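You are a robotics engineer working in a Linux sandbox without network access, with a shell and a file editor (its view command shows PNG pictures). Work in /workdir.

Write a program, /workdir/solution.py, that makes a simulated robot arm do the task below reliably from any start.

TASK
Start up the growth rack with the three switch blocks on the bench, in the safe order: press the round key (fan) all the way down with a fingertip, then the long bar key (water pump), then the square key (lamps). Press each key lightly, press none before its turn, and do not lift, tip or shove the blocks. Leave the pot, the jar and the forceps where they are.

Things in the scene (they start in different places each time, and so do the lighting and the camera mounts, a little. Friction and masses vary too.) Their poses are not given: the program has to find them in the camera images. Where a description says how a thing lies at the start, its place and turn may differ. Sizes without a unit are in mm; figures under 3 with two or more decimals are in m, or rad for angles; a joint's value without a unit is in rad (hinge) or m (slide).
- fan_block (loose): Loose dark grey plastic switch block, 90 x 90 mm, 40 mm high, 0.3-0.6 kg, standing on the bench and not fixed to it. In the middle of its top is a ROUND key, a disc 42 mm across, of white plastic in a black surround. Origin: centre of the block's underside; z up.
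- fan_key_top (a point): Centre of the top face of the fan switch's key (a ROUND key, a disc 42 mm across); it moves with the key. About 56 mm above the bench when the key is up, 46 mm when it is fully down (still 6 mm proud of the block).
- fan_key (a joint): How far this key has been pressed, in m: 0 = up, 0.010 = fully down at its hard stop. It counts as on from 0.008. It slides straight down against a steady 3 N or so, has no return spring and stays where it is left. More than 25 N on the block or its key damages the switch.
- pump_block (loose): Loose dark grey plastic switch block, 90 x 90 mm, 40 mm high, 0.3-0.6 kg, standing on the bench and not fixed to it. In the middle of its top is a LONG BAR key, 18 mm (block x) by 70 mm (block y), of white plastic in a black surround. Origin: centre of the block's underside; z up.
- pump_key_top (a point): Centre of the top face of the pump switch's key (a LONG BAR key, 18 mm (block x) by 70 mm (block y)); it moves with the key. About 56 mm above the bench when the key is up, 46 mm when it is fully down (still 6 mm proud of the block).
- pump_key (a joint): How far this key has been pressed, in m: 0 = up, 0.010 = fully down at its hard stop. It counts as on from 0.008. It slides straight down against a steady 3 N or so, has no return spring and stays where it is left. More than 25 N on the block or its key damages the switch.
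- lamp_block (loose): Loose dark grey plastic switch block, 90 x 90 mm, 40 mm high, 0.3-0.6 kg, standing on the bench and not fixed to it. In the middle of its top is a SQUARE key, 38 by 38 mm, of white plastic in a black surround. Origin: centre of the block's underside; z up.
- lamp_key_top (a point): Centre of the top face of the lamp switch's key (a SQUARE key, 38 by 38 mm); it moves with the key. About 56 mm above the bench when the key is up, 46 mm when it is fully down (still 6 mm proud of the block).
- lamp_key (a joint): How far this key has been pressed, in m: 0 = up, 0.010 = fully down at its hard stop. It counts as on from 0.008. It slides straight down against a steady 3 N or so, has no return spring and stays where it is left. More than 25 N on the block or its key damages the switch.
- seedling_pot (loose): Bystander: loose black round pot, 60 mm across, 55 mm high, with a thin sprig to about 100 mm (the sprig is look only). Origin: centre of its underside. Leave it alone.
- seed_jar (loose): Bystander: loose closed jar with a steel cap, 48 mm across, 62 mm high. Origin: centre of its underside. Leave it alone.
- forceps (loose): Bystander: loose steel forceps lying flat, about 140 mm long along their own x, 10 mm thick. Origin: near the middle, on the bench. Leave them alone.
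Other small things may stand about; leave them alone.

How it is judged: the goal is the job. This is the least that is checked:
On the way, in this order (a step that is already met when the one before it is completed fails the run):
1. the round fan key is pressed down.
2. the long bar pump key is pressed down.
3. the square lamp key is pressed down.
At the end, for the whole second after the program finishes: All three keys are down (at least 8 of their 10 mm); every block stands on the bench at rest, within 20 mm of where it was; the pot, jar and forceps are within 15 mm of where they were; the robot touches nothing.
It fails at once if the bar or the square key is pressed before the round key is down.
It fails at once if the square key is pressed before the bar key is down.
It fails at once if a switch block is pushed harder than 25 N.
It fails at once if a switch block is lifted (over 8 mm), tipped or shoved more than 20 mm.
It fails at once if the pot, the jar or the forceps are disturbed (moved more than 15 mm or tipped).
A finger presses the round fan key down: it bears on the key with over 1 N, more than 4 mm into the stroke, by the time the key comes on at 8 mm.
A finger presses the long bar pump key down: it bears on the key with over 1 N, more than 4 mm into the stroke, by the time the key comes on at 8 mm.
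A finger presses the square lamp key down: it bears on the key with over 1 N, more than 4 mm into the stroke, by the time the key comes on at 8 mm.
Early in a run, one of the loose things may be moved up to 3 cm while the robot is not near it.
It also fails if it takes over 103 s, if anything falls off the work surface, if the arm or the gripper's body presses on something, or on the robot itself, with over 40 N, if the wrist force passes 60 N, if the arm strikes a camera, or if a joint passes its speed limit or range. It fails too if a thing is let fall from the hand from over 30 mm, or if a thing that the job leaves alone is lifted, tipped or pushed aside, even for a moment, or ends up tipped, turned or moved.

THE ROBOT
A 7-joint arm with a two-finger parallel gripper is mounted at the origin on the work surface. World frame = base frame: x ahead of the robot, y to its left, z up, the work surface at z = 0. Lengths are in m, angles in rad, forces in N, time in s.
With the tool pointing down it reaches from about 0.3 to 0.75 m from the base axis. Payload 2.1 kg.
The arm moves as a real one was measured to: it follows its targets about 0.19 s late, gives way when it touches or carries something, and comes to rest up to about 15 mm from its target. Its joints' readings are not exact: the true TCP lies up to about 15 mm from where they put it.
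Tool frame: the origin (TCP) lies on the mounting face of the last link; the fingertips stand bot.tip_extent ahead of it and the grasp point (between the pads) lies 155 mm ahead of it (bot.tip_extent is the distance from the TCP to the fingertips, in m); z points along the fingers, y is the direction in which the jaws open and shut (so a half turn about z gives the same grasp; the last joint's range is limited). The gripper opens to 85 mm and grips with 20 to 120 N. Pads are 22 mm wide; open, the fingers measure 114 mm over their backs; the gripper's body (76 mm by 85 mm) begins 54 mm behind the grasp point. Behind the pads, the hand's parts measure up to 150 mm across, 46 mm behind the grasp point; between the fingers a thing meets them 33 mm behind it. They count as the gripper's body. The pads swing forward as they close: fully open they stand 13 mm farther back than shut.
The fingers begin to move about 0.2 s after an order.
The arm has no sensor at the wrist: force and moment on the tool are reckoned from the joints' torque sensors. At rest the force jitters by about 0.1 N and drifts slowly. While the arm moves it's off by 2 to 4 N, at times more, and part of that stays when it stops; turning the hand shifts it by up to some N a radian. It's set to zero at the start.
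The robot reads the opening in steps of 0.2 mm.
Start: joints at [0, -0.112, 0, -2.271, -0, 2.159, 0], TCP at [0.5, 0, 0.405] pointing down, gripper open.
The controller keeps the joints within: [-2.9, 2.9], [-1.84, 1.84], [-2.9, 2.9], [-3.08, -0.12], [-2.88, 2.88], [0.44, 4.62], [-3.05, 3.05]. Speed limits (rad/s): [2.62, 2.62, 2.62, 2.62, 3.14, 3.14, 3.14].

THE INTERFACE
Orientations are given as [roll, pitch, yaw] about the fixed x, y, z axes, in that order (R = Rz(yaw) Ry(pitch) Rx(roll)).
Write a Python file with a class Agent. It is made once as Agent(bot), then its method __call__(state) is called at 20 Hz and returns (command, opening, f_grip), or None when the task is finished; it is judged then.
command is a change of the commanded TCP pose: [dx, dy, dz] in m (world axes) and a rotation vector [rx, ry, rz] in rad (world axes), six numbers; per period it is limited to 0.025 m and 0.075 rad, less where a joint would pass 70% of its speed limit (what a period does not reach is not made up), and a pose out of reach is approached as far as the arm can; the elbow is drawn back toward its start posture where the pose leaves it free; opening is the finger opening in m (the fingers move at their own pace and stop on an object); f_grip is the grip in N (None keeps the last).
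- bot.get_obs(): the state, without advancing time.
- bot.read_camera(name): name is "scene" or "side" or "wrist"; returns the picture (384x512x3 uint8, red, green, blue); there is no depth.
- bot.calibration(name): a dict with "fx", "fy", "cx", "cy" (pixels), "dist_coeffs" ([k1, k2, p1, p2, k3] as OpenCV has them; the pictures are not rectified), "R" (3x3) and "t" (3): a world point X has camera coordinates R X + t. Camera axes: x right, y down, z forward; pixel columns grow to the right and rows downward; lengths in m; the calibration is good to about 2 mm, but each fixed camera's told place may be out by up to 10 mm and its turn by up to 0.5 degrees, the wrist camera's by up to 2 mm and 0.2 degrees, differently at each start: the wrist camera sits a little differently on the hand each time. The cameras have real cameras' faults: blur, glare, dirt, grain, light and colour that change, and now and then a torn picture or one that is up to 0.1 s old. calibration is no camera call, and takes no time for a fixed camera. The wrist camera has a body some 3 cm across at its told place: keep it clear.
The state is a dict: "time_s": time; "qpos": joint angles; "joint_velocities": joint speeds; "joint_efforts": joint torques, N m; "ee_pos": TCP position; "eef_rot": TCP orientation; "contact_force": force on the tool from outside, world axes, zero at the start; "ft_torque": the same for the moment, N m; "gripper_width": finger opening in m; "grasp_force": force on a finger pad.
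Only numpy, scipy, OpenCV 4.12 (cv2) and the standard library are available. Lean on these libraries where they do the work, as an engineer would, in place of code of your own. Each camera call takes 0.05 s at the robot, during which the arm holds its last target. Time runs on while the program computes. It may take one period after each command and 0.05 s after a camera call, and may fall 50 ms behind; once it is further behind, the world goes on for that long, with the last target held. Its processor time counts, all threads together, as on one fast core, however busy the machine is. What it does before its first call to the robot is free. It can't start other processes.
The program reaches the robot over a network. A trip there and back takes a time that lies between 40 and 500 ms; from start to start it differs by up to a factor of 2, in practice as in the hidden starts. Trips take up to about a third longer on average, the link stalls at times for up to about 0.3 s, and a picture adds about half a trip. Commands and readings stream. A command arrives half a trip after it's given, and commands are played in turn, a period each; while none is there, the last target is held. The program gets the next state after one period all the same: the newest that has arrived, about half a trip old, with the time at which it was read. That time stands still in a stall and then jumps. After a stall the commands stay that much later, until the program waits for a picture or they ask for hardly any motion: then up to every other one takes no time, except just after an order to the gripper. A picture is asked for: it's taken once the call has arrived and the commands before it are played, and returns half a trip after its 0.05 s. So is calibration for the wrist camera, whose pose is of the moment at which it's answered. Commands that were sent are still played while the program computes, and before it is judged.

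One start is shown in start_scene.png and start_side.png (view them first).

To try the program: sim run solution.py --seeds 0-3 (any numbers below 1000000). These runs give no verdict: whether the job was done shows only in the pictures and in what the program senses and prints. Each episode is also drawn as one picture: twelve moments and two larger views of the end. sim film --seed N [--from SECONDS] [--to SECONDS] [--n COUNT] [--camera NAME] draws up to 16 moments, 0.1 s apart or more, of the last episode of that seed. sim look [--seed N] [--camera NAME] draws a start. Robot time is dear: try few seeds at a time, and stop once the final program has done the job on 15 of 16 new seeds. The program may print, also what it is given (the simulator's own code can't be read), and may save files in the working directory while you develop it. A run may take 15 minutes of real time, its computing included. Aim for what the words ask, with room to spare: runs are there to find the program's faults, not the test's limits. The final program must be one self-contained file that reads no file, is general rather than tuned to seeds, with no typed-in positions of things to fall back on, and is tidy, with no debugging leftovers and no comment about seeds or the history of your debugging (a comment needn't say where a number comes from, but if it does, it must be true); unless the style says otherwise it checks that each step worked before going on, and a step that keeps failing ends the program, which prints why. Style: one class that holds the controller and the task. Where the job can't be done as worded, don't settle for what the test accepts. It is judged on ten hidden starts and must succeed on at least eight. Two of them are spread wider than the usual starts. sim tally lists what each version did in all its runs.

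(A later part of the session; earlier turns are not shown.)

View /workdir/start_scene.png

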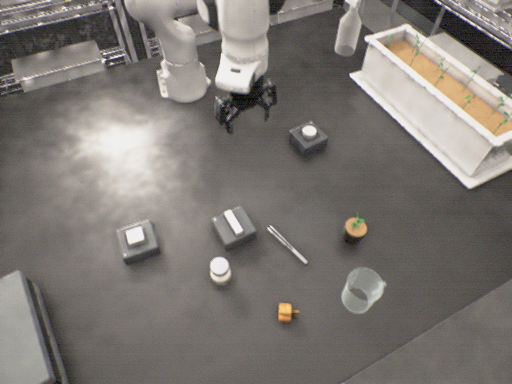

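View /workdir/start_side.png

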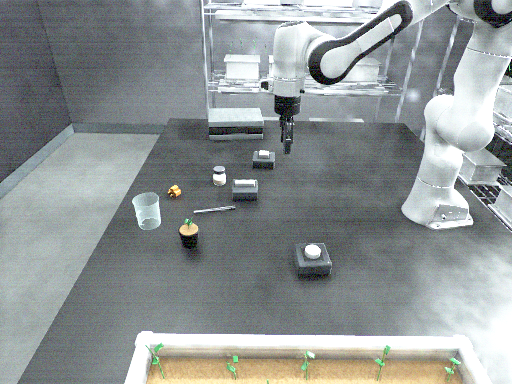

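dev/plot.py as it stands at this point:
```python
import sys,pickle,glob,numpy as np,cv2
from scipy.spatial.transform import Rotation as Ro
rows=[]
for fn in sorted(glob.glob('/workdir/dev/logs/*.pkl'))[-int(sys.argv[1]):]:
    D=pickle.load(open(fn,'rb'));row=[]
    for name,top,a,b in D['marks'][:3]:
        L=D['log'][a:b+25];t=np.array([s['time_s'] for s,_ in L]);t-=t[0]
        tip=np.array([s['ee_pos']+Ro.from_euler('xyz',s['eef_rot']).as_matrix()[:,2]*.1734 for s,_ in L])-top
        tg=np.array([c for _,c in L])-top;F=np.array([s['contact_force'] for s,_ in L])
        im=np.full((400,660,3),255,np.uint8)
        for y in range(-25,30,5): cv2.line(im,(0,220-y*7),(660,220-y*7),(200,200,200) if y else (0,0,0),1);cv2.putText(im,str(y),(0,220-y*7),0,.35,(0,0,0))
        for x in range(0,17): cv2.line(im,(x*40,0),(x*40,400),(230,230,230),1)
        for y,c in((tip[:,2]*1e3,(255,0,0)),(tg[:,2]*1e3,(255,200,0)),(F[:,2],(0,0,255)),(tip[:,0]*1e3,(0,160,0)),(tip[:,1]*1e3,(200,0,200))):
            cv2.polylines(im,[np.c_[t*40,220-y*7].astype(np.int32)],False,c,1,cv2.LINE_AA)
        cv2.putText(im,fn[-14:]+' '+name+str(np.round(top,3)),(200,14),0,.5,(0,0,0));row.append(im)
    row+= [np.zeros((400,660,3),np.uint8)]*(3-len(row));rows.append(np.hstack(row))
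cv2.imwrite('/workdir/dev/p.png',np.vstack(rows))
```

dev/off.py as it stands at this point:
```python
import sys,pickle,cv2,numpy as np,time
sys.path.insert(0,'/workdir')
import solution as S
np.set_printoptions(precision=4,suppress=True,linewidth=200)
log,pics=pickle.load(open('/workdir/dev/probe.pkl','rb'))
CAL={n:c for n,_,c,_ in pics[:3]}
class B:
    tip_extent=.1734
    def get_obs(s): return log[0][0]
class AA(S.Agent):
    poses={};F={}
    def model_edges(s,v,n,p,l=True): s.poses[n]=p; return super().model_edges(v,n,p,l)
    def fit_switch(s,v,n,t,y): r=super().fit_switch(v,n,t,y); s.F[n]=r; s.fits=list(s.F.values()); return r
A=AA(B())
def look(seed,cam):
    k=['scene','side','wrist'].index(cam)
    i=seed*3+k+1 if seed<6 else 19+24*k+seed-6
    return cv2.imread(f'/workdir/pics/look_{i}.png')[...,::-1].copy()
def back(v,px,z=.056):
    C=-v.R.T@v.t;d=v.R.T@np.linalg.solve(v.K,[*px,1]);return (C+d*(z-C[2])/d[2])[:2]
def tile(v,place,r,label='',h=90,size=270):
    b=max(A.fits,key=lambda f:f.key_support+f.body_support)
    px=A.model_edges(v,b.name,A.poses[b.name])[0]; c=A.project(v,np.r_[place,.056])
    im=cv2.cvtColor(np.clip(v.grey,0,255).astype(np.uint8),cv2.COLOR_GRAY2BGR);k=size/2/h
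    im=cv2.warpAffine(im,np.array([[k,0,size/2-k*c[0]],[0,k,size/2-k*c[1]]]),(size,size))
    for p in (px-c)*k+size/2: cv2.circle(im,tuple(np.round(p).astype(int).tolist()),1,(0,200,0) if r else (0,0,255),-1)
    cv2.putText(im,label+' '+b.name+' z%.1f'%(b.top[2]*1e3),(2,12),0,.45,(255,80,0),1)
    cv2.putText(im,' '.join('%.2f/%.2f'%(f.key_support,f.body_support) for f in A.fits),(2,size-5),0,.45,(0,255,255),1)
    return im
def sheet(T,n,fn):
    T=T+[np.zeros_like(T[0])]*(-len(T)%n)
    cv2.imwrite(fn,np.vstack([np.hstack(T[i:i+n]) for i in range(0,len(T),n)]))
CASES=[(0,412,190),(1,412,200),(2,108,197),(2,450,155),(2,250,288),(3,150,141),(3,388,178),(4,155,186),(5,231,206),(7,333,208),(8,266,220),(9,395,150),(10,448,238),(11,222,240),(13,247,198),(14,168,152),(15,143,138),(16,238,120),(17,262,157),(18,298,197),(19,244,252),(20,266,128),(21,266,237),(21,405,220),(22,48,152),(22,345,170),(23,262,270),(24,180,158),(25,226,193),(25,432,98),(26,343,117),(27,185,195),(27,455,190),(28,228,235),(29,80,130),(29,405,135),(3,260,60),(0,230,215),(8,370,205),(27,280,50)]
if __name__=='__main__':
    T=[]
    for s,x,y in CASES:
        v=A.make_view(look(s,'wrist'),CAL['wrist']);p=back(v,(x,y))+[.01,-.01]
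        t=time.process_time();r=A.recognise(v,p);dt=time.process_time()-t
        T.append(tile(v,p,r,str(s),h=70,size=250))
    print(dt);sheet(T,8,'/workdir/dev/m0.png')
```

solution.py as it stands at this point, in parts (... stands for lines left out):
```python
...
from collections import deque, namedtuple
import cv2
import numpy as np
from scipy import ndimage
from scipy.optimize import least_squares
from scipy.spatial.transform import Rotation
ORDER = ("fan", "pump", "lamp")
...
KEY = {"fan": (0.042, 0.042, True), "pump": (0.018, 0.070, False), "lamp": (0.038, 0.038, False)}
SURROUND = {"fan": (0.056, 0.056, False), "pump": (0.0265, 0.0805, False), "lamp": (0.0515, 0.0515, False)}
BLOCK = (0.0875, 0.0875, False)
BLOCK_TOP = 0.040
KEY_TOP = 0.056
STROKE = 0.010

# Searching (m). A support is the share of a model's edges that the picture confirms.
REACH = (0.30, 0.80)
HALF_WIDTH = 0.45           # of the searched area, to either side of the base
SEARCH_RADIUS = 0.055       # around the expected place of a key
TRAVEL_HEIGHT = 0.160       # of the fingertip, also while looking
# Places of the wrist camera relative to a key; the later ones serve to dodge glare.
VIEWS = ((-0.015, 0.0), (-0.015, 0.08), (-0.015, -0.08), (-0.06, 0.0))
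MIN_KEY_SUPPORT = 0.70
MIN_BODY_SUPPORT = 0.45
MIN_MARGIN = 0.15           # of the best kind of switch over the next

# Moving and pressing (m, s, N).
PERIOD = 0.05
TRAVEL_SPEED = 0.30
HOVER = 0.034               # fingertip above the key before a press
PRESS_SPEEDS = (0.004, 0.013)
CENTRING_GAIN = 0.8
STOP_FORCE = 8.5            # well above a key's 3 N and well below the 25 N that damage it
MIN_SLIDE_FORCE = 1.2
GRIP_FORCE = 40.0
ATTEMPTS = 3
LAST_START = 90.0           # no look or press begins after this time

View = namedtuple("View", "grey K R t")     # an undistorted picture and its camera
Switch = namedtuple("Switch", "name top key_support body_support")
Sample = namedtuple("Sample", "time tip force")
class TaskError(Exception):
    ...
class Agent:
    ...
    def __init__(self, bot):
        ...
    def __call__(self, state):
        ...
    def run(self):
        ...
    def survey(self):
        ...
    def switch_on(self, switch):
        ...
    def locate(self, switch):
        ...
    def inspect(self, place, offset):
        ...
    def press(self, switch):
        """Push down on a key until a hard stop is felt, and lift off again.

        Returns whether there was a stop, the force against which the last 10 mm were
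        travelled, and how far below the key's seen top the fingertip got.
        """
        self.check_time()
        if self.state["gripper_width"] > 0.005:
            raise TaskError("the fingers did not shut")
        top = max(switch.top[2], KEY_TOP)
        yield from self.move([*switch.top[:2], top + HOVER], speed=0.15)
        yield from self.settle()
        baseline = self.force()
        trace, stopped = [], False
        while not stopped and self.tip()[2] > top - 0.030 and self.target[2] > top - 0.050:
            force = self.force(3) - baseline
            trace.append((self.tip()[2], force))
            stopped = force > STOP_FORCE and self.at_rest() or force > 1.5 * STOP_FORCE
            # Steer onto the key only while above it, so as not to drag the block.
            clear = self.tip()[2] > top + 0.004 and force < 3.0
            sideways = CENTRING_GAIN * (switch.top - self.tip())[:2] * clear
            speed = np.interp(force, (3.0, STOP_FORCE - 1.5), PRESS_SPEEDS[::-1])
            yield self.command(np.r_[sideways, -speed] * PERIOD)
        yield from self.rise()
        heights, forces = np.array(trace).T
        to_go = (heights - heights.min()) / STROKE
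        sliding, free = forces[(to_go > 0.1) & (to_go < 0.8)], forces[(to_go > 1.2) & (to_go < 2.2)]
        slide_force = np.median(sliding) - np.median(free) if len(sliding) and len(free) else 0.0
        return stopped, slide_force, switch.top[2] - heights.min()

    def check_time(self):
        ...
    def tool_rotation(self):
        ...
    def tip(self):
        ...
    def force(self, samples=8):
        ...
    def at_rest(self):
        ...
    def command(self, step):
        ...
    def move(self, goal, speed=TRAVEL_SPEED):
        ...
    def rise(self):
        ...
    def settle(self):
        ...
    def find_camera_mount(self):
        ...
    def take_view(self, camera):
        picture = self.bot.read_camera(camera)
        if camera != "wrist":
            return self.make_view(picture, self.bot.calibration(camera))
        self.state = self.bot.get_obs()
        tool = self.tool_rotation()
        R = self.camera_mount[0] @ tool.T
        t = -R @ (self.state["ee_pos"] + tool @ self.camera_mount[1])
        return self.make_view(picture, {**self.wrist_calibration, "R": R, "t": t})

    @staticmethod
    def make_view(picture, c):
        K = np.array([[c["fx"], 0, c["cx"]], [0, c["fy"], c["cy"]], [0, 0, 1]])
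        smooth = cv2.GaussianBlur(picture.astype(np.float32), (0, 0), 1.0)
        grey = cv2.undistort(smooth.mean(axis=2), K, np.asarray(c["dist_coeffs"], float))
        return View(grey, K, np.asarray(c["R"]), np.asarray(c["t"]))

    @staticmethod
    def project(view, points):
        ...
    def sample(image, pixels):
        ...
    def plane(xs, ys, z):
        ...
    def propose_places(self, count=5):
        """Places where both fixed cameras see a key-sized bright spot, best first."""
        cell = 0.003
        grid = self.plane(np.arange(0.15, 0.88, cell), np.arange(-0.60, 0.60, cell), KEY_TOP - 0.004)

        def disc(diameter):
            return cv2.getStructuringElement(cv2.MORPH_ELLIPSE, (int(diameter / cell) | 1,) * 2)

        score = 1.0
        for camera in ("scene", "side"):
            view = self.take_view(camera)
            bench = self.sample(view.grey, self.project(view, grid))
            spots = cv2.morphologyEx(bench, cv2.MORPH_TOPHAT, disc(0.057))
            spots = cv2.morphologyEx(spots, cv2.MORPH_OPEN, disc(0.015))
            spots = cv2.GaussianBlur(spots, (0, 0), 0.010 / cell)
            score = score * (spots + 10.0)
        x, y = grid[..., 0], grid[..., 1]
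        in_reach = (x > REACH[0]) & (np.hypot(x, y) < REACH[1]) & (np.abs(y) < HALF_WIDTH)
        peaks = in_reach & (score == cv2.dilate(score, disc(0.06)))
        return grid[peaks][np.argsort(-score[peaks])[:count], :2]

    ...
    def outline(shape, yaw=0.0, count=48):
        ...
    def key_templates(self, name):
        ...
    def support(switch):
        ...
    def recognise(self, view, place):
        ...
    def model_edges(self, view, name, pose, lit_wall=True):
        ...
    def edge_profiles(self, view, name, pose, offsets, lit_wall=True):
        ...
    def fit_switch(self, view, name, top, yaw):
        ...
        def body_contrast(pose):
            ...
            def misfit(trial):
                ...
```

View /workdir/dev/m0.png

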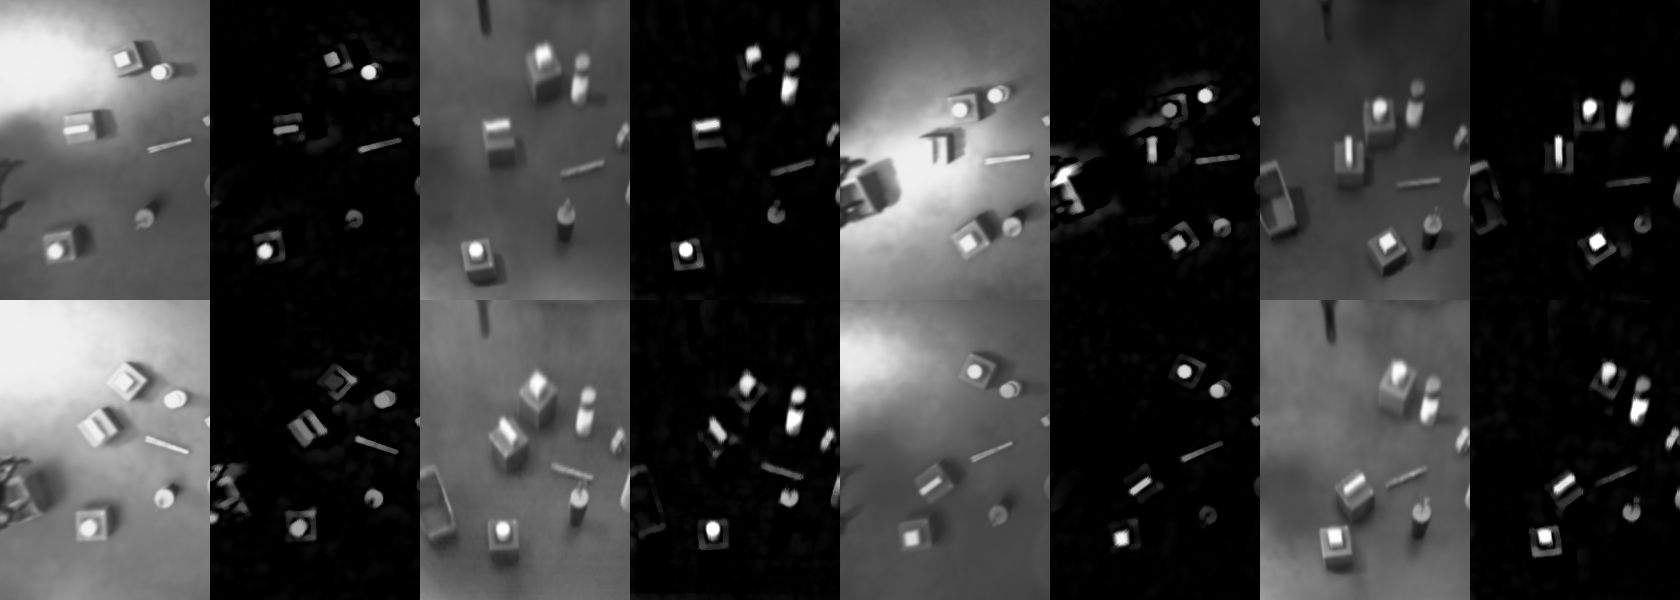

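```bash
cd /workdir; python3 - <<'E'
s=open('solution.py').read()
def rep(a,b):
    global s
    assert s.count(a)==1,a
    s=s.replace(a,b)
rep('''            spots = cv2.GaussianBlur(spots, (0, 0), 0.010 / cell)
            score = score * (spots + 10.0)
''','''            # Widened, as the cameras disagree a little; offset, as glare may blind one of them.
            spots = cv2.GaussianBlur(cv2.dilate(spots, disc(0.021)), (0, 0), 0.012 / cell)
            score = score * (spots + 30.0)
''')
rep("count=5","count=7")
rep("key-sized bright spot","key-sized white spot")
rep("Places where both fixed cameras see","Places where the fixed cameras see")
rep("self.make_view(picture, self.bot.calibration(camera))","self.make_view(picture, self.bot.calibration(camera), np.min)")
rep('''"R": R, "t": t})''','''"R": R, "t": t}, np.mean)''')
rep('''    def make_view(picture, c):
''','''    def make_view(picture, c, merge):
        """Undistort a picture and merge its colours: np.min favours white, np.mean has least grain."""
''')
rep("smooth.mean(axis=2)","merge(smooth, axis=2)")
rep('''PRESS_SPEEDS = (0.004, 0.013)
''','''DESCENT_SPEED = 0.013
PRESS_SPEEDS = (0.007, 0.004)   # as the force grows
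''')
rep('''            clear = self.tip()[2] > top + 0.004 and force < 3.0
            sideways = CENTRING_GAIN * (switch.top - self.tip())[:2] * clear
            speed = np.interp(force, (3.0, STOP_FORCE - 1.5), PRESS_SPEEDS[::-1])
            yield self.command(np.r_[sideways, -speed] * PERIOD)
''','''            if self.tip()[2] > top + 0.003 and force < STOP_FORCE / 2:
                velocity = np.r_[CENTRING_GAIN * (switch.top - self.tip())[:2], -DESCENT_SPEED]
            else:
                velocity = np.r_[0.0, 0.0, -np.interp(force / STOP_FORCE, (0.5, 0.9), PRESS_SPEEDS)]
            yield self.command(velocity * PERIOD)
''')
open('solution.py','w').write(s)
E
sed -i "s/CAL\['wrist'\])/CAL['wrist'],np.mean)/" dev/off.py
cat > dev/rank.py <<'E'
from off import *
import glob
for fn in sorted(glob.glob('/workdir/dev/logs/*.pkl')):
    D=pickle.load(open(fn,'rb'));it=iter(D['fixed']);A.take_view=lambda c:S.View(*next(it))
    P=A.propose_places(12);print(fn[-14:],[(int(np.linalg.norm(P-m[1][:2],axis=1).argmin()),int(1e3*np.linalg.norm(P-m[1][:2],axis=1).min())) for m in D['marks']],P[:7].ravel())
E
cd dev; python3 rank.py; cd ..;  cat solution.py dev/tail.py > dev/logged.py; sim run dev/logged.py --seeds 18,21,25,29; python3 dev/plot.py 4; cd dev; python3 rank.py | tail -4
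```

View /workdir/dev/p.png

```text
000_597000.pkl [(0, 13), (2, 21), (1, 12)] [ 0.597 -0.117  0.519  0.192  0.609 -0.27   0.747 -0.21   0.774  0.141  0.771  0.075  0.735 -0.021]
001_498000.pkl [(2, 21), (1, 23), (0, 21)] [ 0.501  0.195  0.681  0.213  0.537 -0.222  0.771 -0.18   0.765 -0.114  0.75   0.081  0.33   0.174]
002_414000.pkl [(0, 12), (3, 9), (2, 7)] [ 0.414  0.3    0.726 -0.219  0.615 -0.282  0.477 -0.069  0.678  0.195  0.714 -0.006  0.747  0.048]
003_630000.pkl [(1, 11), (3, 11), (0, 17)] [ 0.63   0.276  0.609 -0.126  0.711 -0.147  0.537 -0.006  0.759  0.222  0.318  0.132  0.708  0.03 ]
004_504000.pkl [(0, 13), (2, 18), (4, 18)] [ 0.504  0.234  0.756 -0.159  0.516 -0.063  0.735  0.141  0.606 -0.204  0.327  0.153  0.672  0.054]
005_468000.pkl [(1, 17), (2, 21), (0, 17), (0, 17)] [ 0.468  0.261  0.657 -0.237  0.522  0.105  0.753 -0.162  0.726  0.189  0.669  0.015  0.702  0.069]
seed 18: ran (61.57 s, 1.55 s of it while the program computed)
  peaks (forces smoothed over 0.04 s; joint_speed as a share of its limit): {'wrist_N': 12.18, 'joint_speed': 0.23}
  printed:
    t5.7 [0.543 0.357] ('fan', array([0.554 , 0.3509, 0.0616]), 1.0, 0.83)
    t11.4 [ 0.42  -0.336] ('pump', array([ 0.4111, -0.3684,  0.0586]), 0.9, 0.59)
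    t15.7 [0.522 0.072] ('lamp', array([0.5283, 0.0586, 0.0636]), 1.0, 0.67)
    t19.4 [0.554 0.351] ('fan', array([0.5544, 0.3502, 0.0612]), 1.0, 0.82)
    fan key at [0.554 0.35  0.061]: slid against 3.3 N, hard stop 9 mm below its seen top
    t35.5 [ 0.411 -0.368] ('pump', array([ 0.4102, -0.3689,  0.0586]), 1.0, 0.8)
    pump key at [ 0.41  -0.369  0.059]: slid against 3.2 N, hard stop 7 mm below its seen top
    t49.1 [0.528 0.059] ('lamp', array([0.5285, 0.0583, 0.0632]), 1.0, 0.73)
    lamp key at [0.529 0.058 0.063]: slid against 2.6 N, hard stop 12 mm below its seen top
    All three keys are down.
    /workdir/dev/logs/009_543000.pkl
seed 21: ran (56.12 s, 1.52 s of it while the program computed)
  peaks (forces smoothed over 0.04 s; joint_speed as a share of its limit): {'wrist_N': 9.97, 'joint_speed': 0.31}
  printed:
    t5.2 [ 0.621 -0.267] ('fan', array([ 0.6328, -0.2812,  0.0641]), 1.0, 0.66)
    t9.9 [0.528 0.192] ('pump', array([0.5509, 0.1792, 0.0595]), 0.98, 0.78)
    t13.1 [0.558 0.033] ('lamp', array([0.5738, 0.0248, 0.0625]), 1.0, 0.88)
    t17.1 [ 0.633 -0.281] ('fan', array([ 0.6329, -0.2814,  0.0623]), 1.0, 0.69)
    fan key at [ 0.633 -0.281  0.062]: slid against 3.1 N, hard stop 10 mm below its seen top
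    t31.4 [0.551 0.179] ('pump', array([0.5512, 0.1788, 0.0586]), 1.0, 0.86)
    pump key at [0.551 0.179 0.059]: slid against 2.9 N, hard stop 7 mm below its seen top
    t44.0 [0.574 0.025] ('lamp', array([0.5737, 0.0249, 0.0624]), 1.0, 0.88)
    lamp key at [0.574 0.025 0.062]: slid against 2.5 N, hard stop 11 mm below its seen top
    All three keys are down.
    /workdir/dev/logs/006_621000.pkl
seed 25: ran (60.67 s, 1.55 s of it while the program computed)
  peaks (forces smoothed over 0.04 s; joint_speed as a share of its limit): {'wrist_N': 12.83, 'joint_speed': 0.28}
  printed:
    t6.9 [ 0.564 -0.384] ('fan', array([ 0.5748, -0.3974,  0.0641]), 1.0, 0.64)
    t11.5 [ 0.51  -0.009] ('pump', array([ 0.5243, -0.0205,  0.0586]), 1.0, 0.75)
    t15.3 [0.405 0.192] ('lamp', array([0.4253, 0.1886, 0.0609]), 1.0, 0.78)
    t21.1 [ 0.575 -0.397] ('fan', array([ 0.5748, -0.3976,  0.0638]), 1.0, 0.69)
    fan key at [ 0.575 -0.398  0.064]: slid against 2.7 N, hard stop 11 mm below its seen top
    t35.6 [ 0.524 -0.02 ] ('pump', array([ 0.5242, -0.0205,  0.058 ]), 1.0, 0.65)
    pump key at [ 0.524 -0.021  0.058]: slid against 2.7 N, hard stop 7 mm below its seen top
    t48.2 [0.425 0.189] ('lamp', array([0.4252, 0.1886, 0.061 ]), 1.0, 0.73)
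    lamp key at [0.425 0.189 0.061]: slid against 3.2 N, hard stop 10 mm below its seen top
    All three keys are down.
    /workdir/dev/logs/008_564000.pkl
seed 29: ran (55.98 s, 1.54 s of it while the program computed)
  peaks (forces smoothed over 0.04 s; joint_speed as a share of its limit): {'wrist_N': 12.41, 'joint_speed': 0.2}
  printed:
    t5.0 [0.453 0.171] ('fan', array([0.4612, 0.1674, 0.061 ]), 1.0, 0.81)
    t10.3 [ 0.381 -0.372] ('lamp', array([ 0.3815, -0.39  ,  0.0628]), 1.0, 0.71)
    t13.7 [ 0.456 -0.156] ('pump', array([ 0.4581, -0.1701,  0.0606]), 1.0, 0.84)
    t17.7 [0.461 0.167] ('fan', array([0.4613, 0.1674, 0.0611]), 1.0, 0.76)
    fan key at [0.461 0.167 0.061]: slid against 3.0 N, hard stop 10 mm below its seen top
    t31.0 [ 0.458 -0.17 ] ('pump', array([ 0.4583, -0.1694,  0.0613]), 1.0, 0.83)
    pump key at [ 0.458 -0.169  0.061]: slid against 4.3 N, hard stop 11 mm below its seen top
    t43.4 [ 0.382 -0.39 ] ('lamp', array([ 0.3814, -0.3905,  0.0626]), 1.0, 0.77)
    lamp key at [ 0.381 -0.39   0.063]: slid against 2.9 N, hard stop 11 mm below its seen top
    All three keys are down.
    /workdir/dev/logs/007_453000.pkl
seed 18 drawn, picture: /workdir/pics/film_11_18.png
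seed 21 drawn, picture: /workdir/pics/film_11_21.png
seed 25 drawn, picture: /workdir/pics/film_11_25.png
seed 29 drawn, picture: /workdir/pics/film_11_29.png
4 run
006_621000.pkl [(0, 18), (1, 26), (2, 17)] [ 0.621 -0.267  0.528  0.192  0.558  0.033  0.693 -0.135  0.723  0.285  0.336  0.168  0.753  0.027]
007_453000.pkl [(0, 9), (2, 13), (1, 18)] [ 0.453  0.171  0.381 -0.372  0.456 -0.156  0.75  -0.135  0.768  0.207  0.675  0.045  0.663 -0.051]
008_564000.pkl [(0, 17), (1, 18), (2, 20)] [ 0.564 -0.384  0.51  -0.009  0.405  0.192  0.771 -0.159  0.759  0.117  0.726 -0.021  0.687  0.063]
009_543000.pkl [(0, 13), (1, 34), (2, 15)] [ 0.543  0.357  0.42  -0.336  0.522  0.072  0.768 -0.162  0.324  0.138  0.75  -0.09   0.747  0.228]
```

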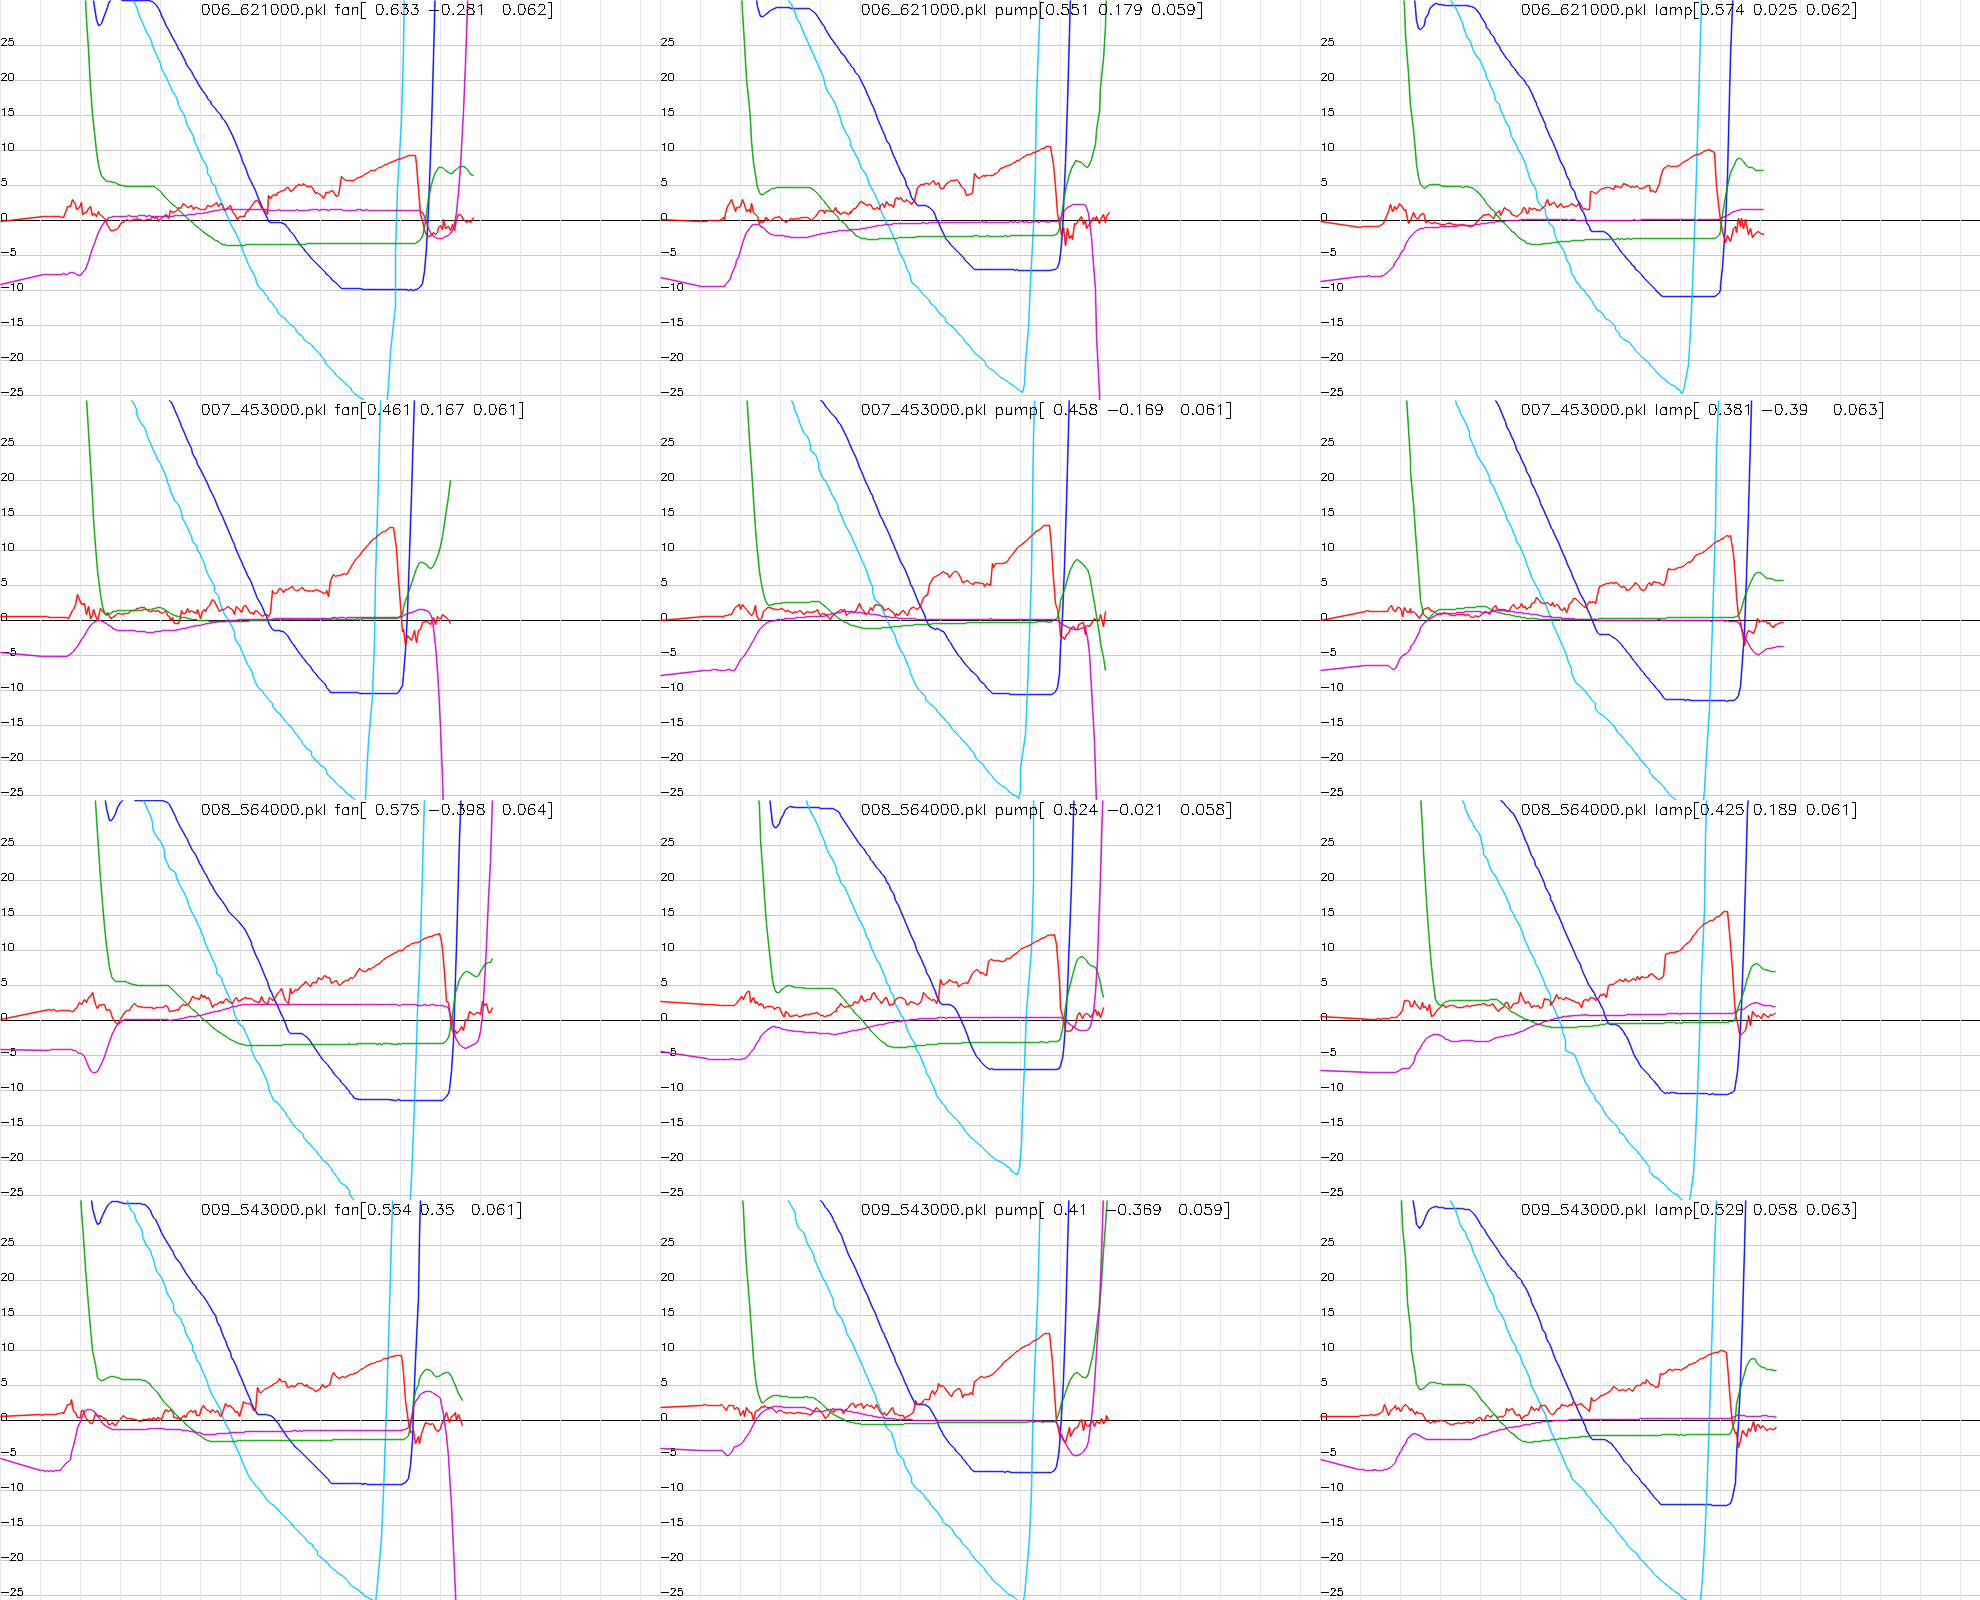

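```bash
cd /workdir; for s in $(seq 200 279); do sim look --seed $s --camera scene; done > dev/looks.txt; cat > dev/spread.py <<'E'
from off import *
fs=[l.split()[-1] for l in open('/workdir/dev/looks.txt')]
c=CAL['scene'];ref=A.make_view(look(0,'scene'),c,np.min)
cell=.003;grid=A.plane(np.arange(.0,1.0,cell),np.arange(-.8,.8,cell),.052)
disc=lambda d:cv2.getStructuringElement(cv2.MORPH_ELLIPSE,(int(d/cell)|1,)*2)
acc=[]
for f in fs:
    v=A.make_view(cv2.imread(f)[...,::-1].copy(),c,np.min);b=A.sample(v.grey,A.project(v,grid))
    acc.append(cv2.morphologyEx(cv2.morphologyEx(b,cv2.MORPH_TOPHAT,disc(.057)),cv2.MORPH_OPEN,disc(.021)))
out=[np.max(acc,0)*1.5]
for n in('scene','side'):
    v=A.make_view(look(0,n),CAL[n],np.min);out.append(A.sample(v.grey,A.project(v,grid*[1,1,0])))
for n in('scene','side'):
    v=A.make_view(look(0,n),CAL[n],np.min);out.append(A.sample(v.grey,A.project(v,grid*[1,1,0]+[0,0,.14])))
T=[]
for o in out:
    im=cv2.cvtColor(np.clip(o,0,255).astype(np.uint8),cv2.COLOR_GRAY2BGR)
    for y in(-.5,-.4,0,.4,.5): cv2.line(im,(0,int((y+.8)/cell)),(400,int((y+.8)/cell)),(0,0,255))
    for r in(.3,.8): cv2.circle(im,(0,int(.8/cell)),int(r/cell),(0,255,0))
    cv2.line(im,(100,0),(100,600),(255,0,0));T.append(im)
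sheet(T,5,'/workdir/dev/m0.png')
E
cd dev; python3 spread.py
```

View /workdir/dev/m0.png

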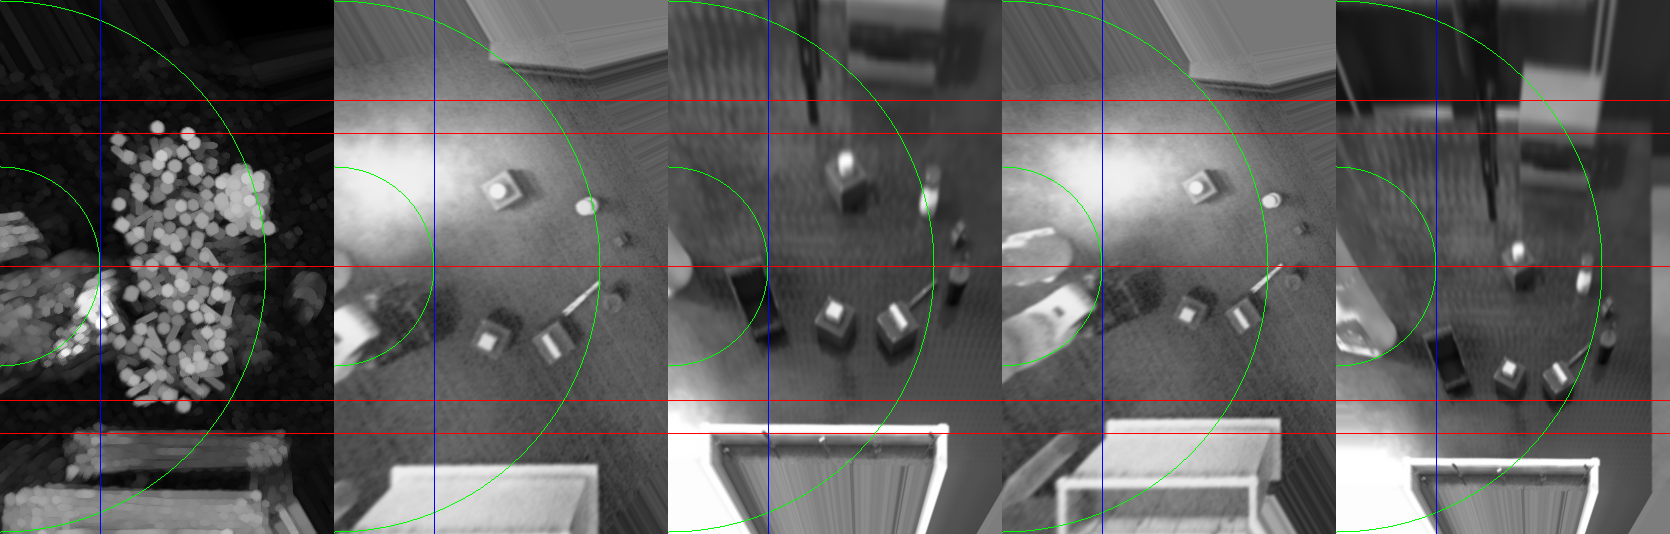

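```bash
cd /workdir; sed -i 's/^HALF_WIDTH = 0.45 /HALF_WIDTH = 0.48 /' solution.py; cat solution.py dev/tail.py > dev/logged.py; cat >> dev/logged.py <<'E'
_L=Agent
class Agent(_L):
    def inspect(s,place,offset):
        r=yield from super().inspect(place,offset)
        s.n=getattr(s,'n',0)
        if getattr(s,'loc',None) and offset!=VIEWS[s.loc]: return None
        return r
    def locate(s,sw):
        s.loc=1+ORDER.index(sw.name); return (yield from super().locate(sw))
E
sim run dev/logged.py --seeds 24; cat solution.py
```

```text
seed 24: ran (77.68 s, 3.36 s of it while the program computed)
  peaks (forces smoothed over 0.04 s; joint_speed as a share of its limit): {'wrist_N': 11.1, 'joint_speed': 0.46}
  printed:
    t4.9 [0.414 0.3  ] ('fan', array([0.426 , 0.3052, 0.0561]), 0.98, 0.85)
    t10.3 [ 0.723 -0.219] None
    t13.5 [ 0.615 -0.282] ('lamp', array([ 0.6195, -0.2875,  0.0626]), 1.0, 0.72)
    t17.1 [ 0.474 -0.069] ('pump', array([ 0.486 , -0.0717,  0.0558]), 0.98, 0.82)
    t21.1 [0.426 0.305] ('fan', array([0.4254, 0.3057, 0.0585]), 1.0, 0.84)
    t24.1 [0.426 0.305] ('fan', array([0.4245, 0.3072, 0.061 ]), 0.94, 0.66)
    fan key at [0.424 0.307 0.061]: slid against 3.0 N, hard stop 10 mm below its seen top
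    t37.4 [ 0.486 -0.072] ('pump', array([ 0.4863, -0.0708,  0.0554]), 1.0, 0.85)
    t40.1 [ 0.486 -0.072] None
    t43.3 [ 0.486 -0.072] ('pump', array([ 0.4859, -0.0722,  0.0576]), 1.0, 0.59)
    pump key at [ 0.486 -0.072  0.058]: slid against 2.7 N, hard stop 7 mm below its seen top
    t56.3 [ 0.619 -0.288] ('lamp', array([ 0.6199, -0.2874,  0.0619]), 1.0, 0.79)
    t59.1 [ 0.619 -0.288] ('lamp', array([ 0.6191, -0.2843,  0.0708]), 0.92, 0.6)
    t62.4 [ 0.619 -0.288] ('lamp', array([ 0.6199, -0.2886,  0.0604]), 1.0, 0.8)
    t65.2 [ 0.619 -0.288] ('lamp', array([ 0.6197, -0.2886,  0.0613]), 1.0, 0.69)
    lamp key at [ 0.62  -0.289  0.061]: slid against 2.8 N, hard stop 9 mm below its seen top
    All three keys are down.
    /workdir/dev/logs/010_414000.pkl
seed 24 drawn, picture: /workdir/pics/film_12_24.png
1 run
"""Start the growth rack: press the fan, pump and lamp keys, in that order.

The fixed cameras propose places where a key may be. The wrist camera names
and measures the switch at each place by fitting a model of its edges. The
shut fingertips then press each key until its hard stop is felt.
"""
from collections import deque, namedtuple

import cv2
import numpy as np
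from scipy import ndimage
from scipy.optimize import least_squares
from scipy.spatial.transform import Rotation

ORDER = ("fan", "pump", "lamp")

# Switch geometry (m). A shape is (size x, size y, is round). The surrounds and the
# block's top face (inside its bevel) were measured in wrist pictures.
KEY = {"fan": (0.042, 0.042, True), "pump": (0.018, 0.070, False), "lamp": (0.038, 0.038, False)}
SURROUND = {"fan": (0.056, 0.056, False), "pump": (0.0265, 0.0805, False), "lamp": (0.0515, 0.0515, False)}
BLOCK = (0.0875, 0.0875, False)
BLOCK_TOP = 0.040
KEY_TOP = 0.056
STROKE = 0.010

# Searching (m). A support is the share of a model's edges that the picture confirms.
REACH = (0.30, 0.80)
HALF_WIDTH = 0.48           # of the searched area, to either side of the base
SEARCH_RADIUS = 0.055       # around the expected place of a key
TRAVEL_HEIGHT = 0.160       # of the fingertip, also while looking
# Places of the wrist camera relative to a key; the later ones serve to dodge glare.
VIEWS = ((-0.015, 0.0), (-0.015, 0.08), (-0.015, -0.08), (-0.06, 0.0))
MIN_KEY_SUPPORT = 0.70
MIN_BODY_SUPPORT = 0.45
MIN_MARGIN = 0.15           # of the best kind of switch over the next

# Moving and pressing (m, s, N).
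PERIOD = 0.05
TRAVEL_SPEED = 0.30
HOVER = 0.034               # fingertip above the key before a press
DESCENT_SPEED = 0.013
PRESS_SPEEDS = (0.007, 0.004)   # as the force grows
CENTRING_GAIN = 0.8
STOP_FORCE = 8.5            # well above a key's 3 N and well below the 25 N that damage it
MIN_SLIDE_FORCE = 1.2
GRIP_FORCE = 40.0
ATTEMPTS = 3
LAST_START = 90.0           # no look or press begins after this time

View = namedtuple("View", "grey K R t")     # an undistorted picture and its camera
Switch = namedtuple("Switch", "name top key_support body_support")
Sample = namedtuple("Sample", "time tip force")


class TaskError(Exception):
    """A step failed for good."""


class Agent:
    """Controller and task. Steps that take time are generators of commands."""

    def __init__(self, bot):
        self.templates = {name: self.key_templates(name) for name in ORDER}
        self.bot = bot
        self.state = bot.get_obs()
        self.history = deque(maxlen=8)
        self.target = self.tip()
        self.wrist_calibration = None
        self.camera_mount = None
        self.steps = self.run()

    def __call__(self, state):
        self.state = state
        self.history.append(Sample(state["time_s"], self.tip(), state["contact_force"][2]))
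        return next(self.steps, None)

    # ------------------------------------------------------------------ task

    def run(self):
        try:
            self.find_camera_mount()
            switches = yield from self.survey()
            for name in ORDER:
                yield from self.switch_on(switches[name])
            print("All three keys are down.")
        except TaskError as error:
            print(f"Stopped: {error}.")
        yield from self.rise()
        yield from self.settle()

    def survey(self):
        """Find and name all three switches before any is pressed."""
        switches = {}
        for offset in VIEWS:
            for place in self.propose_places():
                if any(np.linalg.norm(place - s.top[:2]) < SEARCH_RADIUS for s in switches.values()):
                    continue
                switch = yield from self.inspect(place, offset)
                if switch is not None:
                    switches[switch.name] = max(switch, switches.get(switch.name, switch), key=self.support)
                if len(switches) == len(ORDER):
                    return switches
        raise TaskError("no switch found for: " + ", ".join(n for n in ORDER if n not in switches))

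    def switch_on(self, switch):
        """Press a key until touch confirms that it is all the way down."""
        for attempt in range(ATTEMPTS):
            switch = yield from self.locate(switch)
            stopped, slide_force, depth = yield from self.press(switch)
            print(f"{switch.name} key at {np.round(switch.top, 3)}: slid against {slide_force:.1f} N, "
                  f"{'hard stop' if stopped else 'no stop'} {depth * 1e3:.0f} mm below its seen top")
            # A key that an earlier press left down does not slide again.
            was_down = attempt > 0 and abs(depth - STROKE) < STROKE / 2
            if stopped and (slide_force > MIN_SLIDE_FORCE or was_down):
                return
        raise TaskError(f"the {switch.name} key was not felt to go down in {ATTEMPTS} presses")

    def locate(self, switch):
        """Measure a switch afresh, as it may have been moved, until two looks in a row agree."""
        for offset in VIEWS:
            for _ in range(2):
                seen = yield from self.inspect(switch.top[:2], offset)
                if seen is None or seen.name != switch.name:
                    break
                if np.linalg.norm(seen.top[:2] - switch.top[:2]) < 0.005:
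                    return seen
                switch = seen
        raise TaskError(f"the {switch.name} switch could not be seen clearly again")

    def inspect(self, place, offset):
        """Bring the wrist camera over a place; return the switch there, or None."""
        self.check_time()
        camera_ahead = self.tool_rotation() @ (self.camera_mount[1] - [0, 0, self.bot.tip_extent])
        x, y = place + offset - camera_ahead[:2]
        yield from self.rise()
        yield from self.move([max(x, REACH[0]), y, TRAVEL_HEIGHT])
        yield from self.settle()
        return self.recognise(self.take_view("wrist"), place)

    def press(self, switch):
        """Push down on a key until a hard stop is felt, and lift off again.

        Returns whether there was a stop, the force against which the last 10 mm were
        travelled, and how far below the key's seen top the fingertip got.
        """
        self.check_time()
        if self.state["gripper_width"] > 0.005:
            raise TaskError("the fingers did not shut")
        top = max(switch.top[2], KEY_TOP)
        yield from self.move([*switch.top[:2], top + HOVER], speed=0.15)
        yield from self.settle()
        baseline = self.force()
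        trace, stopped = [], False
        while not stopped and self.tip()[2] > top - 0.030 and self.target[2] > top - 0.050:
            force = self.force(3) - baseline
            trace.append((self.tip()[2], force))
            stopped = force > STOP_FORCE and self.at_rest() or force > 1.5 * STOP_FORCE
            # Steer onto the key only while above it, so as not to drag the block.
            if self.tip()[2] > top + 0.003 and force < STOP_FORCE / 2:
                velocity = np.r_[CENTRING_GAIN * (switch.top - self.tip())[:2], -DESCENT_SPEED]
            else:
                velocity = np.r_[0.0, 0.0, -np.interp(force / STOP_FORCE, (0.5, 0.9), PRESS_SPEEDS)]
            yield self.command(velocity * PERIOD)
        yield from self.rise()
        heights, forces = np.array(trace).T
        to_go = (heights - heights.min()) / STROKE
        sliding, free = forces[(to_go > 0.1) & (to_go < 0.8)], forces[(to_go > 1.2) & (to_go < 2.2)]
        slide_force = np.median(sliding) - np.median(free) if len(sliding) and len(free) else 0.0
        return stopped, slide_force, switch.top[2] - heights.min()

    def check_time(self):
        if self.state["time_s"] > LAST_START:
            raise TaskError("out of time")

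    # ---------------------------------------------------------------- motion

    def tool_rotation(self):
        return Rotation.from_euler("xyz", self.state["eef_rot"]).as_matrix()

    def tip(self):
        """Fingertip position according to the joints."""
        return self.state["ee_pos"] + self.tool_rotation()[:, 2] * self.bot.tip_extent

    def force(self, samples=8):
        """Upward force on the tool, averaged over the latest states."""
        return np.mean([sample.force for sample in self.history][-samples:])

    def at_rest(self):
        times, tips, _ = zip(*self.history)
        return times[-1] - times[0] > 0.2 and np.ptp(tips, axis=0).max() < 0.0006

    def command(self, step):
        """Shift the fingertip's target; the hand keeps pointing down, shut."""
        self.target = self.target + step
        return np.r_[step, 0.0, 0.0, 0.0], 0.0, GRIP_FORCE

    def move(self, goal, speed=TRAVEL_SPEED):
        """Take the target to the goal on a straight line, with a smooth start and end."""
        path = np.asarray(goal) - self.target
        length = np.linalg.norm(path)
        duration = max(1.5 * length / speed, 2.5 * np.sqrt(length), PERIOD)
        u = np.linspace(0, 1, int(np.ceil(duration / PERIOD)) + 1)
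        for share in np.diff(3 * u**2 - 2 * u**3):
            yield self.command(share * path)

    def rise(self):
        if self.target[2] < TRAVEL_HEIGHT - 0.001:
            yield from self.move([*self.target[:2], TRAVEL_HEIGHT])

    def settle(self):
        """Hold the target for at least the link's delay, until the arm is at rest."""
        for count in range(60):
            yield self.command(np.zeros(3))
            if count * PERIOD >= 0.7 and self.at_rest():
                break
        if np.linalg.norm(self.tip() - self.target) > 0.025:
            self.target = self.tip()    # the controller cut the move short

    # --------------------------------------------------------------- cameras

    def find_camera_mount(self):
        """Note the wrist camera's pose in the tool frame, while the arm is at rest."""
        self.wrist_calibration = calibration = self.bot.calibration("wrist")
        R, tool = np.asarray(calibration["R"]), self.tool_rotation()
        self.camera_mount = R @ tool, tool.T @ (-R.T @ calibration["t"] - self.state["ee_pos"])

    def take_view(self, camera):
        picture = self.bot.read_camera(camera)
        if camera != "wrist":
            return self.make_view(picture, self.bot.calibration(camera), np.min)
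        self.state = self.bot.get_obs()
        tool = self.tool_rotation()
        R = self.camera_mount[0] @ tool.T
        t = -R @ (self.state["ee_pos"] + tool @ self.camera_mount[1])
        return self.make_view(picture, {**self.wrist_calibration, "R": R, "t": t}, np.mean)

    @staticmethod
    def make_view(picture, c, merge):
        """Undistort a picture and merge its colours: np.min favours white, np.mean has least grain."""
        K = np.array([[c["fx"], 0, c["cx"]], [0, c["fy"], c["cy"]], [0, 0, 1]])
        smooth = cv2.GaussianBlur(picture.astype(np.float32), (0, 0), 1.0)
        grey = cv2.undistort(merge(smooth, axis=2), K, np.asarray(c["dist_coeffs"], float))
        return View(grey, K, np.asarray(c["R"]), np.asarray(c["t"]))

    @staticmethod
    def project(view, points):
        pixels = (points @ view.R.T + view.t) @ view.K.T
        return pixels[..., :2] / pixels[..., 2:]

    @staticmethod
    def sample(image, pixels):
        return cv2.remap(image, pixels.astype(np.float32), None, cv2.INTER_LINEAR,
                         borderMode=cv2.BORDER_REPLICATE)

    @staticmethod
    def plane(xs, ys, z):
        """Grid of world points on a level plane: x along the columns, y along the rows."""
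        return np.stack(np.broadcast_arrays(xs[None, :], ys[:, None], z), axis=-1)

    # ------------------------------------------------------------ perception

    def propose_places(self, count=7):
        """Places where the fixed cameras see a key-sized white spot, best first."""
        cell = 0.003
        grid = self.plane(np.arange(0.15, 0.88, cell), np.arange(-0.60, 0.60, cell), KEY_TOP - 0.004)

        def disc(diameter):
            return cv2.getStructuringElement(cv2.MORPH_ELLIPSE, (int(diameter / cell) | 1,) * 2)

        score = 1.0
        for camera in ("scene", "side"):
            view = self.take_view(camera)
            bench = self.sample(view.grey, self.project(view, grid))
            spots = cv2.morphologyEx(bench, cv2.MORPH_TOPHAT, disc(0.057))
            spots = cv2.morphologyEx(spots, cv2.MORPH_OPEN, disc(0.015))
            # Widened, as the cameras disagree a little; offset, as glare may blind one of them.
            spots = cv2.GaussianBlur(cv2.dilate(spots, disc(0.021)), (0, 0), 0.012 / cell)
            score = score * (spots + 30.0)
        x, y = grid[..., 0], grid[..., 1]
        in_reach = (x > REACH[0]) & (np.hypot(x, y) < REACH[1]) & (np.abs(y) < HALF_WIDTH)
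        peaks = in_reach & (score == cv2.dilate(score, disc(0.06)))
        return grid[peaks][np.argsort(-score[peaks])[:count], :2]

    @staticmethod
    def outline(shape, yaw=0.0, count=48):
        """Points on the outline of a shape, and the outward normals there."""
        width, length, is_round = shape
        if is_round:
            normals = np.exp(2j * np.pi * np.arange(count) / count)
            points = normals * width / 2
        else:
            points, normals = [], []
            for normal, reach, side in ((1, width, length), (1j, length, width),
                                        (-1, width, length), (-1j, length, width)):
                along = np.linspace(-0.5, 0.5, round(count * side / (2 * (width + length))))
                points.extend(normal * (reach / 2 + 1j * along * (side - 0.005)))
                normals.extend([normal] * len(along))
        return [np.c_[z.real, z.imag] for z in np.array([points, normals]) * np.exp(1j * yaw)]

    def key_templates(self, name):
        """For each turn of a key, the gradient directions along its outline, at 1 mm a pixel."""
        templates = []
        for yaw in np.radians(np.arange(0, {"fan": 1, "pump": 180, "lamp": 90}[name], 7.5)):
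            points, normals = self.outline(KEY[name], yaw)
            columns, rows = (np.round(points * 1000).astype(int) + 38).T
            template = np.zeros((77, 77, 2), np.float32)
            template[rows, columns] = -normals / len(points)
            templates.append((yaw, template))
        return templates

    @staticmethod
    def support(switch):
        return switch.key_support + switch.body_support

    def recognise(self, view, place):
        """The switch near a place in a wrist view, or None unless one kind clearly fits."""
        span = np.arange(-SEARCH_RADIUS - 0.038, SEARCH_RADIUS + 0.0385, 0.001)
        grid = self.plane(place[0] + span, place[1] + span, KEY_TOP)
        bench = cv2.GaussianBlur(self.sample(view.grey, self.project(view, grid)), (0, 0), 1.0)
        gradient = np.dstack(np.gradient(bench)[::-1])
        directions = gradient / (np.linalg.norm(gradient, axis=2, keepdims=True) + 0.5)
        # A key is the brightest thing on its block: discount the edges of anything dimmer.
        solid = ndimage.grey_opening(bench, 9)
        dimmer = ndimage.maximum_filter(solid, 71) - ndimage.maximum_filter(solid, 9)
        directions *= np.exp(-dimmer / 40)[..., None]
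        fits = []
        for name in ORDER:
            matches = [(cv2.minMaxLoc(cv2.matchTemplate(directions, template, cv2.TM_CCORR))[1::2], yaw)
                       for yaw, template in self.templates[name]]
            (_, (column, row)), yaw = max(matches)
            fits.append(self.fit_switch(view, name, grid[row + 38, column + 38], yaw))
        second, best = sorted(fits, key=self.support)[-2:]
        margin = self.support(best) - self.support(second)
        if (best.key_support > MIN_KEY_SUPPORT and best.body_support > MIN_BODY_SUPPORT
                and margin > MIN_MARGIN and abs(best.top[2] - KEY_TOP) < 0.026):
            return best
        return None

    def model_edges(self, view, name, pose, lit_wall=True):
        """Pixels, outward image normals and part (0 key, 1 surround, 2 block) of a switch's edges.

        The pose is x, y, z of the key's top, the yaw, and the outward shifts (pixels) that the
        light gives to the key's edges, by bloom, and to the block's, by its bevel.
        Where a lit wall of the key faces the camera, the edge seen is at the wall's foot.
        """
        outlines = [self.outline(shape, pose[3]) for shape in (KEY[name], SURROUND[name], BLOCK)]
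        part = np.concatenate([np.full(len(points), i) for i, (points, _) in enumerate(outlines)])
        xy, normals = (np.vstack(arrays) for arrays in zip(*outlines))
        xy = xy + pose[:2]
        facing = np.sum(((-view.R.T @ view.t)[:2] - xy) * normals, axis=1) > 0
        z = pose[2] - (KEY_TOP - BLOCK_TOP) * ((part > 0) | (facing & lit_wall))
        pixels = self.project(view, np.c_[xy, z])
        along = self.project(view, np.c_[xy + 0.001 * normals[:, ::-1] * [-1, 1], z]) - pixels
        across = along[:, ::-1] * [-1, 1] / np.linalg.norm(along, axis=1, keepdims=True)
        return pixels + across * np.array([pose[4], 0.0, pose[5]])[part, None], across, part

    def edge_profiles(self, view, name, pose, offsets, lit_wall=True):
        """Strength of the expected brightness step at offsets (pixels) across each model edge."""
        pixels, across, part = self.model_edges(view, name, pose, lit_wall)
        lines = pixels[:, None] + offsets[None, :, None] * across[:, None]
        along = 1.5 * across[:, None, ::-1] * [1, -1]
        grey = np.mean([self.sample(view.grey, lines + k * along) for k in (-1, 0, 1)], axis=0)
        slope = np.gradient(grey, offsets, axis=1)
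        strength = np.choose(part[:, None], [-slope, slope, np.abs(slope)])
        return pixels, across, part, strength

    def fit_switch(self, view, name, top, yaw):
        """Fit one kind of switch to the edges in a view, starting from its key's match."""
        camera = -view.R.T @ view.t

        def body_contrast(pose):
            _, _, part, strength = self.edge_profiles(view, name, pose, np.arange(-1.5, 1.6, 0.75))
            return np.tanh(strength[part > 0].mean(axis=1) / 3).mean()

        yaws = np.radians(np.arange(0, 90, 4.0)) if name == "fan" else yaw + np.radians([-3, 0, 3])
        pose = max((np.r_[top + (camera - top) * nearer, turn, 0.0, 0.0]
                    for nearer in (-0.05, 0.0, 0.05) for turn in yaws), key=body_contrast)
        for reach in (4.0, 3.0, 3.0, 4.0):
            offsets = np.arange(-reach, reach + 0.1, 0.25)
            foot, brim = (self.edge_profiles(view, name, pose, offsets / 2, lit)[3] for lit in (True, False))
            lit_wall = foot.max(axis=1) > brim.max(axis=1)
            pixels, across, part, strength = self.edge_profiles(view, name, pose, offsets, lit_wall)
            shift = offsets[strength.argmax(axis=1)]
            found = (strength.max(axis=1) > 0.5) & (np.abs(shift) < reach)
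            edges = pixels + shift[:, None] * across

            def misfit(trial):
                return np.sum((self.model_edges(view, name, trial, lit_wall)[0] - edges) * across, axis=1)

            pose = least_squares(lambda trial: np.r_[misfit(trial) * found, 2 * trial[4:]], pose, max_nfev=5,
                                 loss="soft_l1", f_scale=0.5, x_scale=[0.001, 0.001, 0.003, 0.03, 1, 1]).x
        agrees = found & (np.abs(misfit(pose)) < 1.25)
        return Switch(name, pose[:3], agrees[part == 0].mean(), agrees[part > 0].mean())
```

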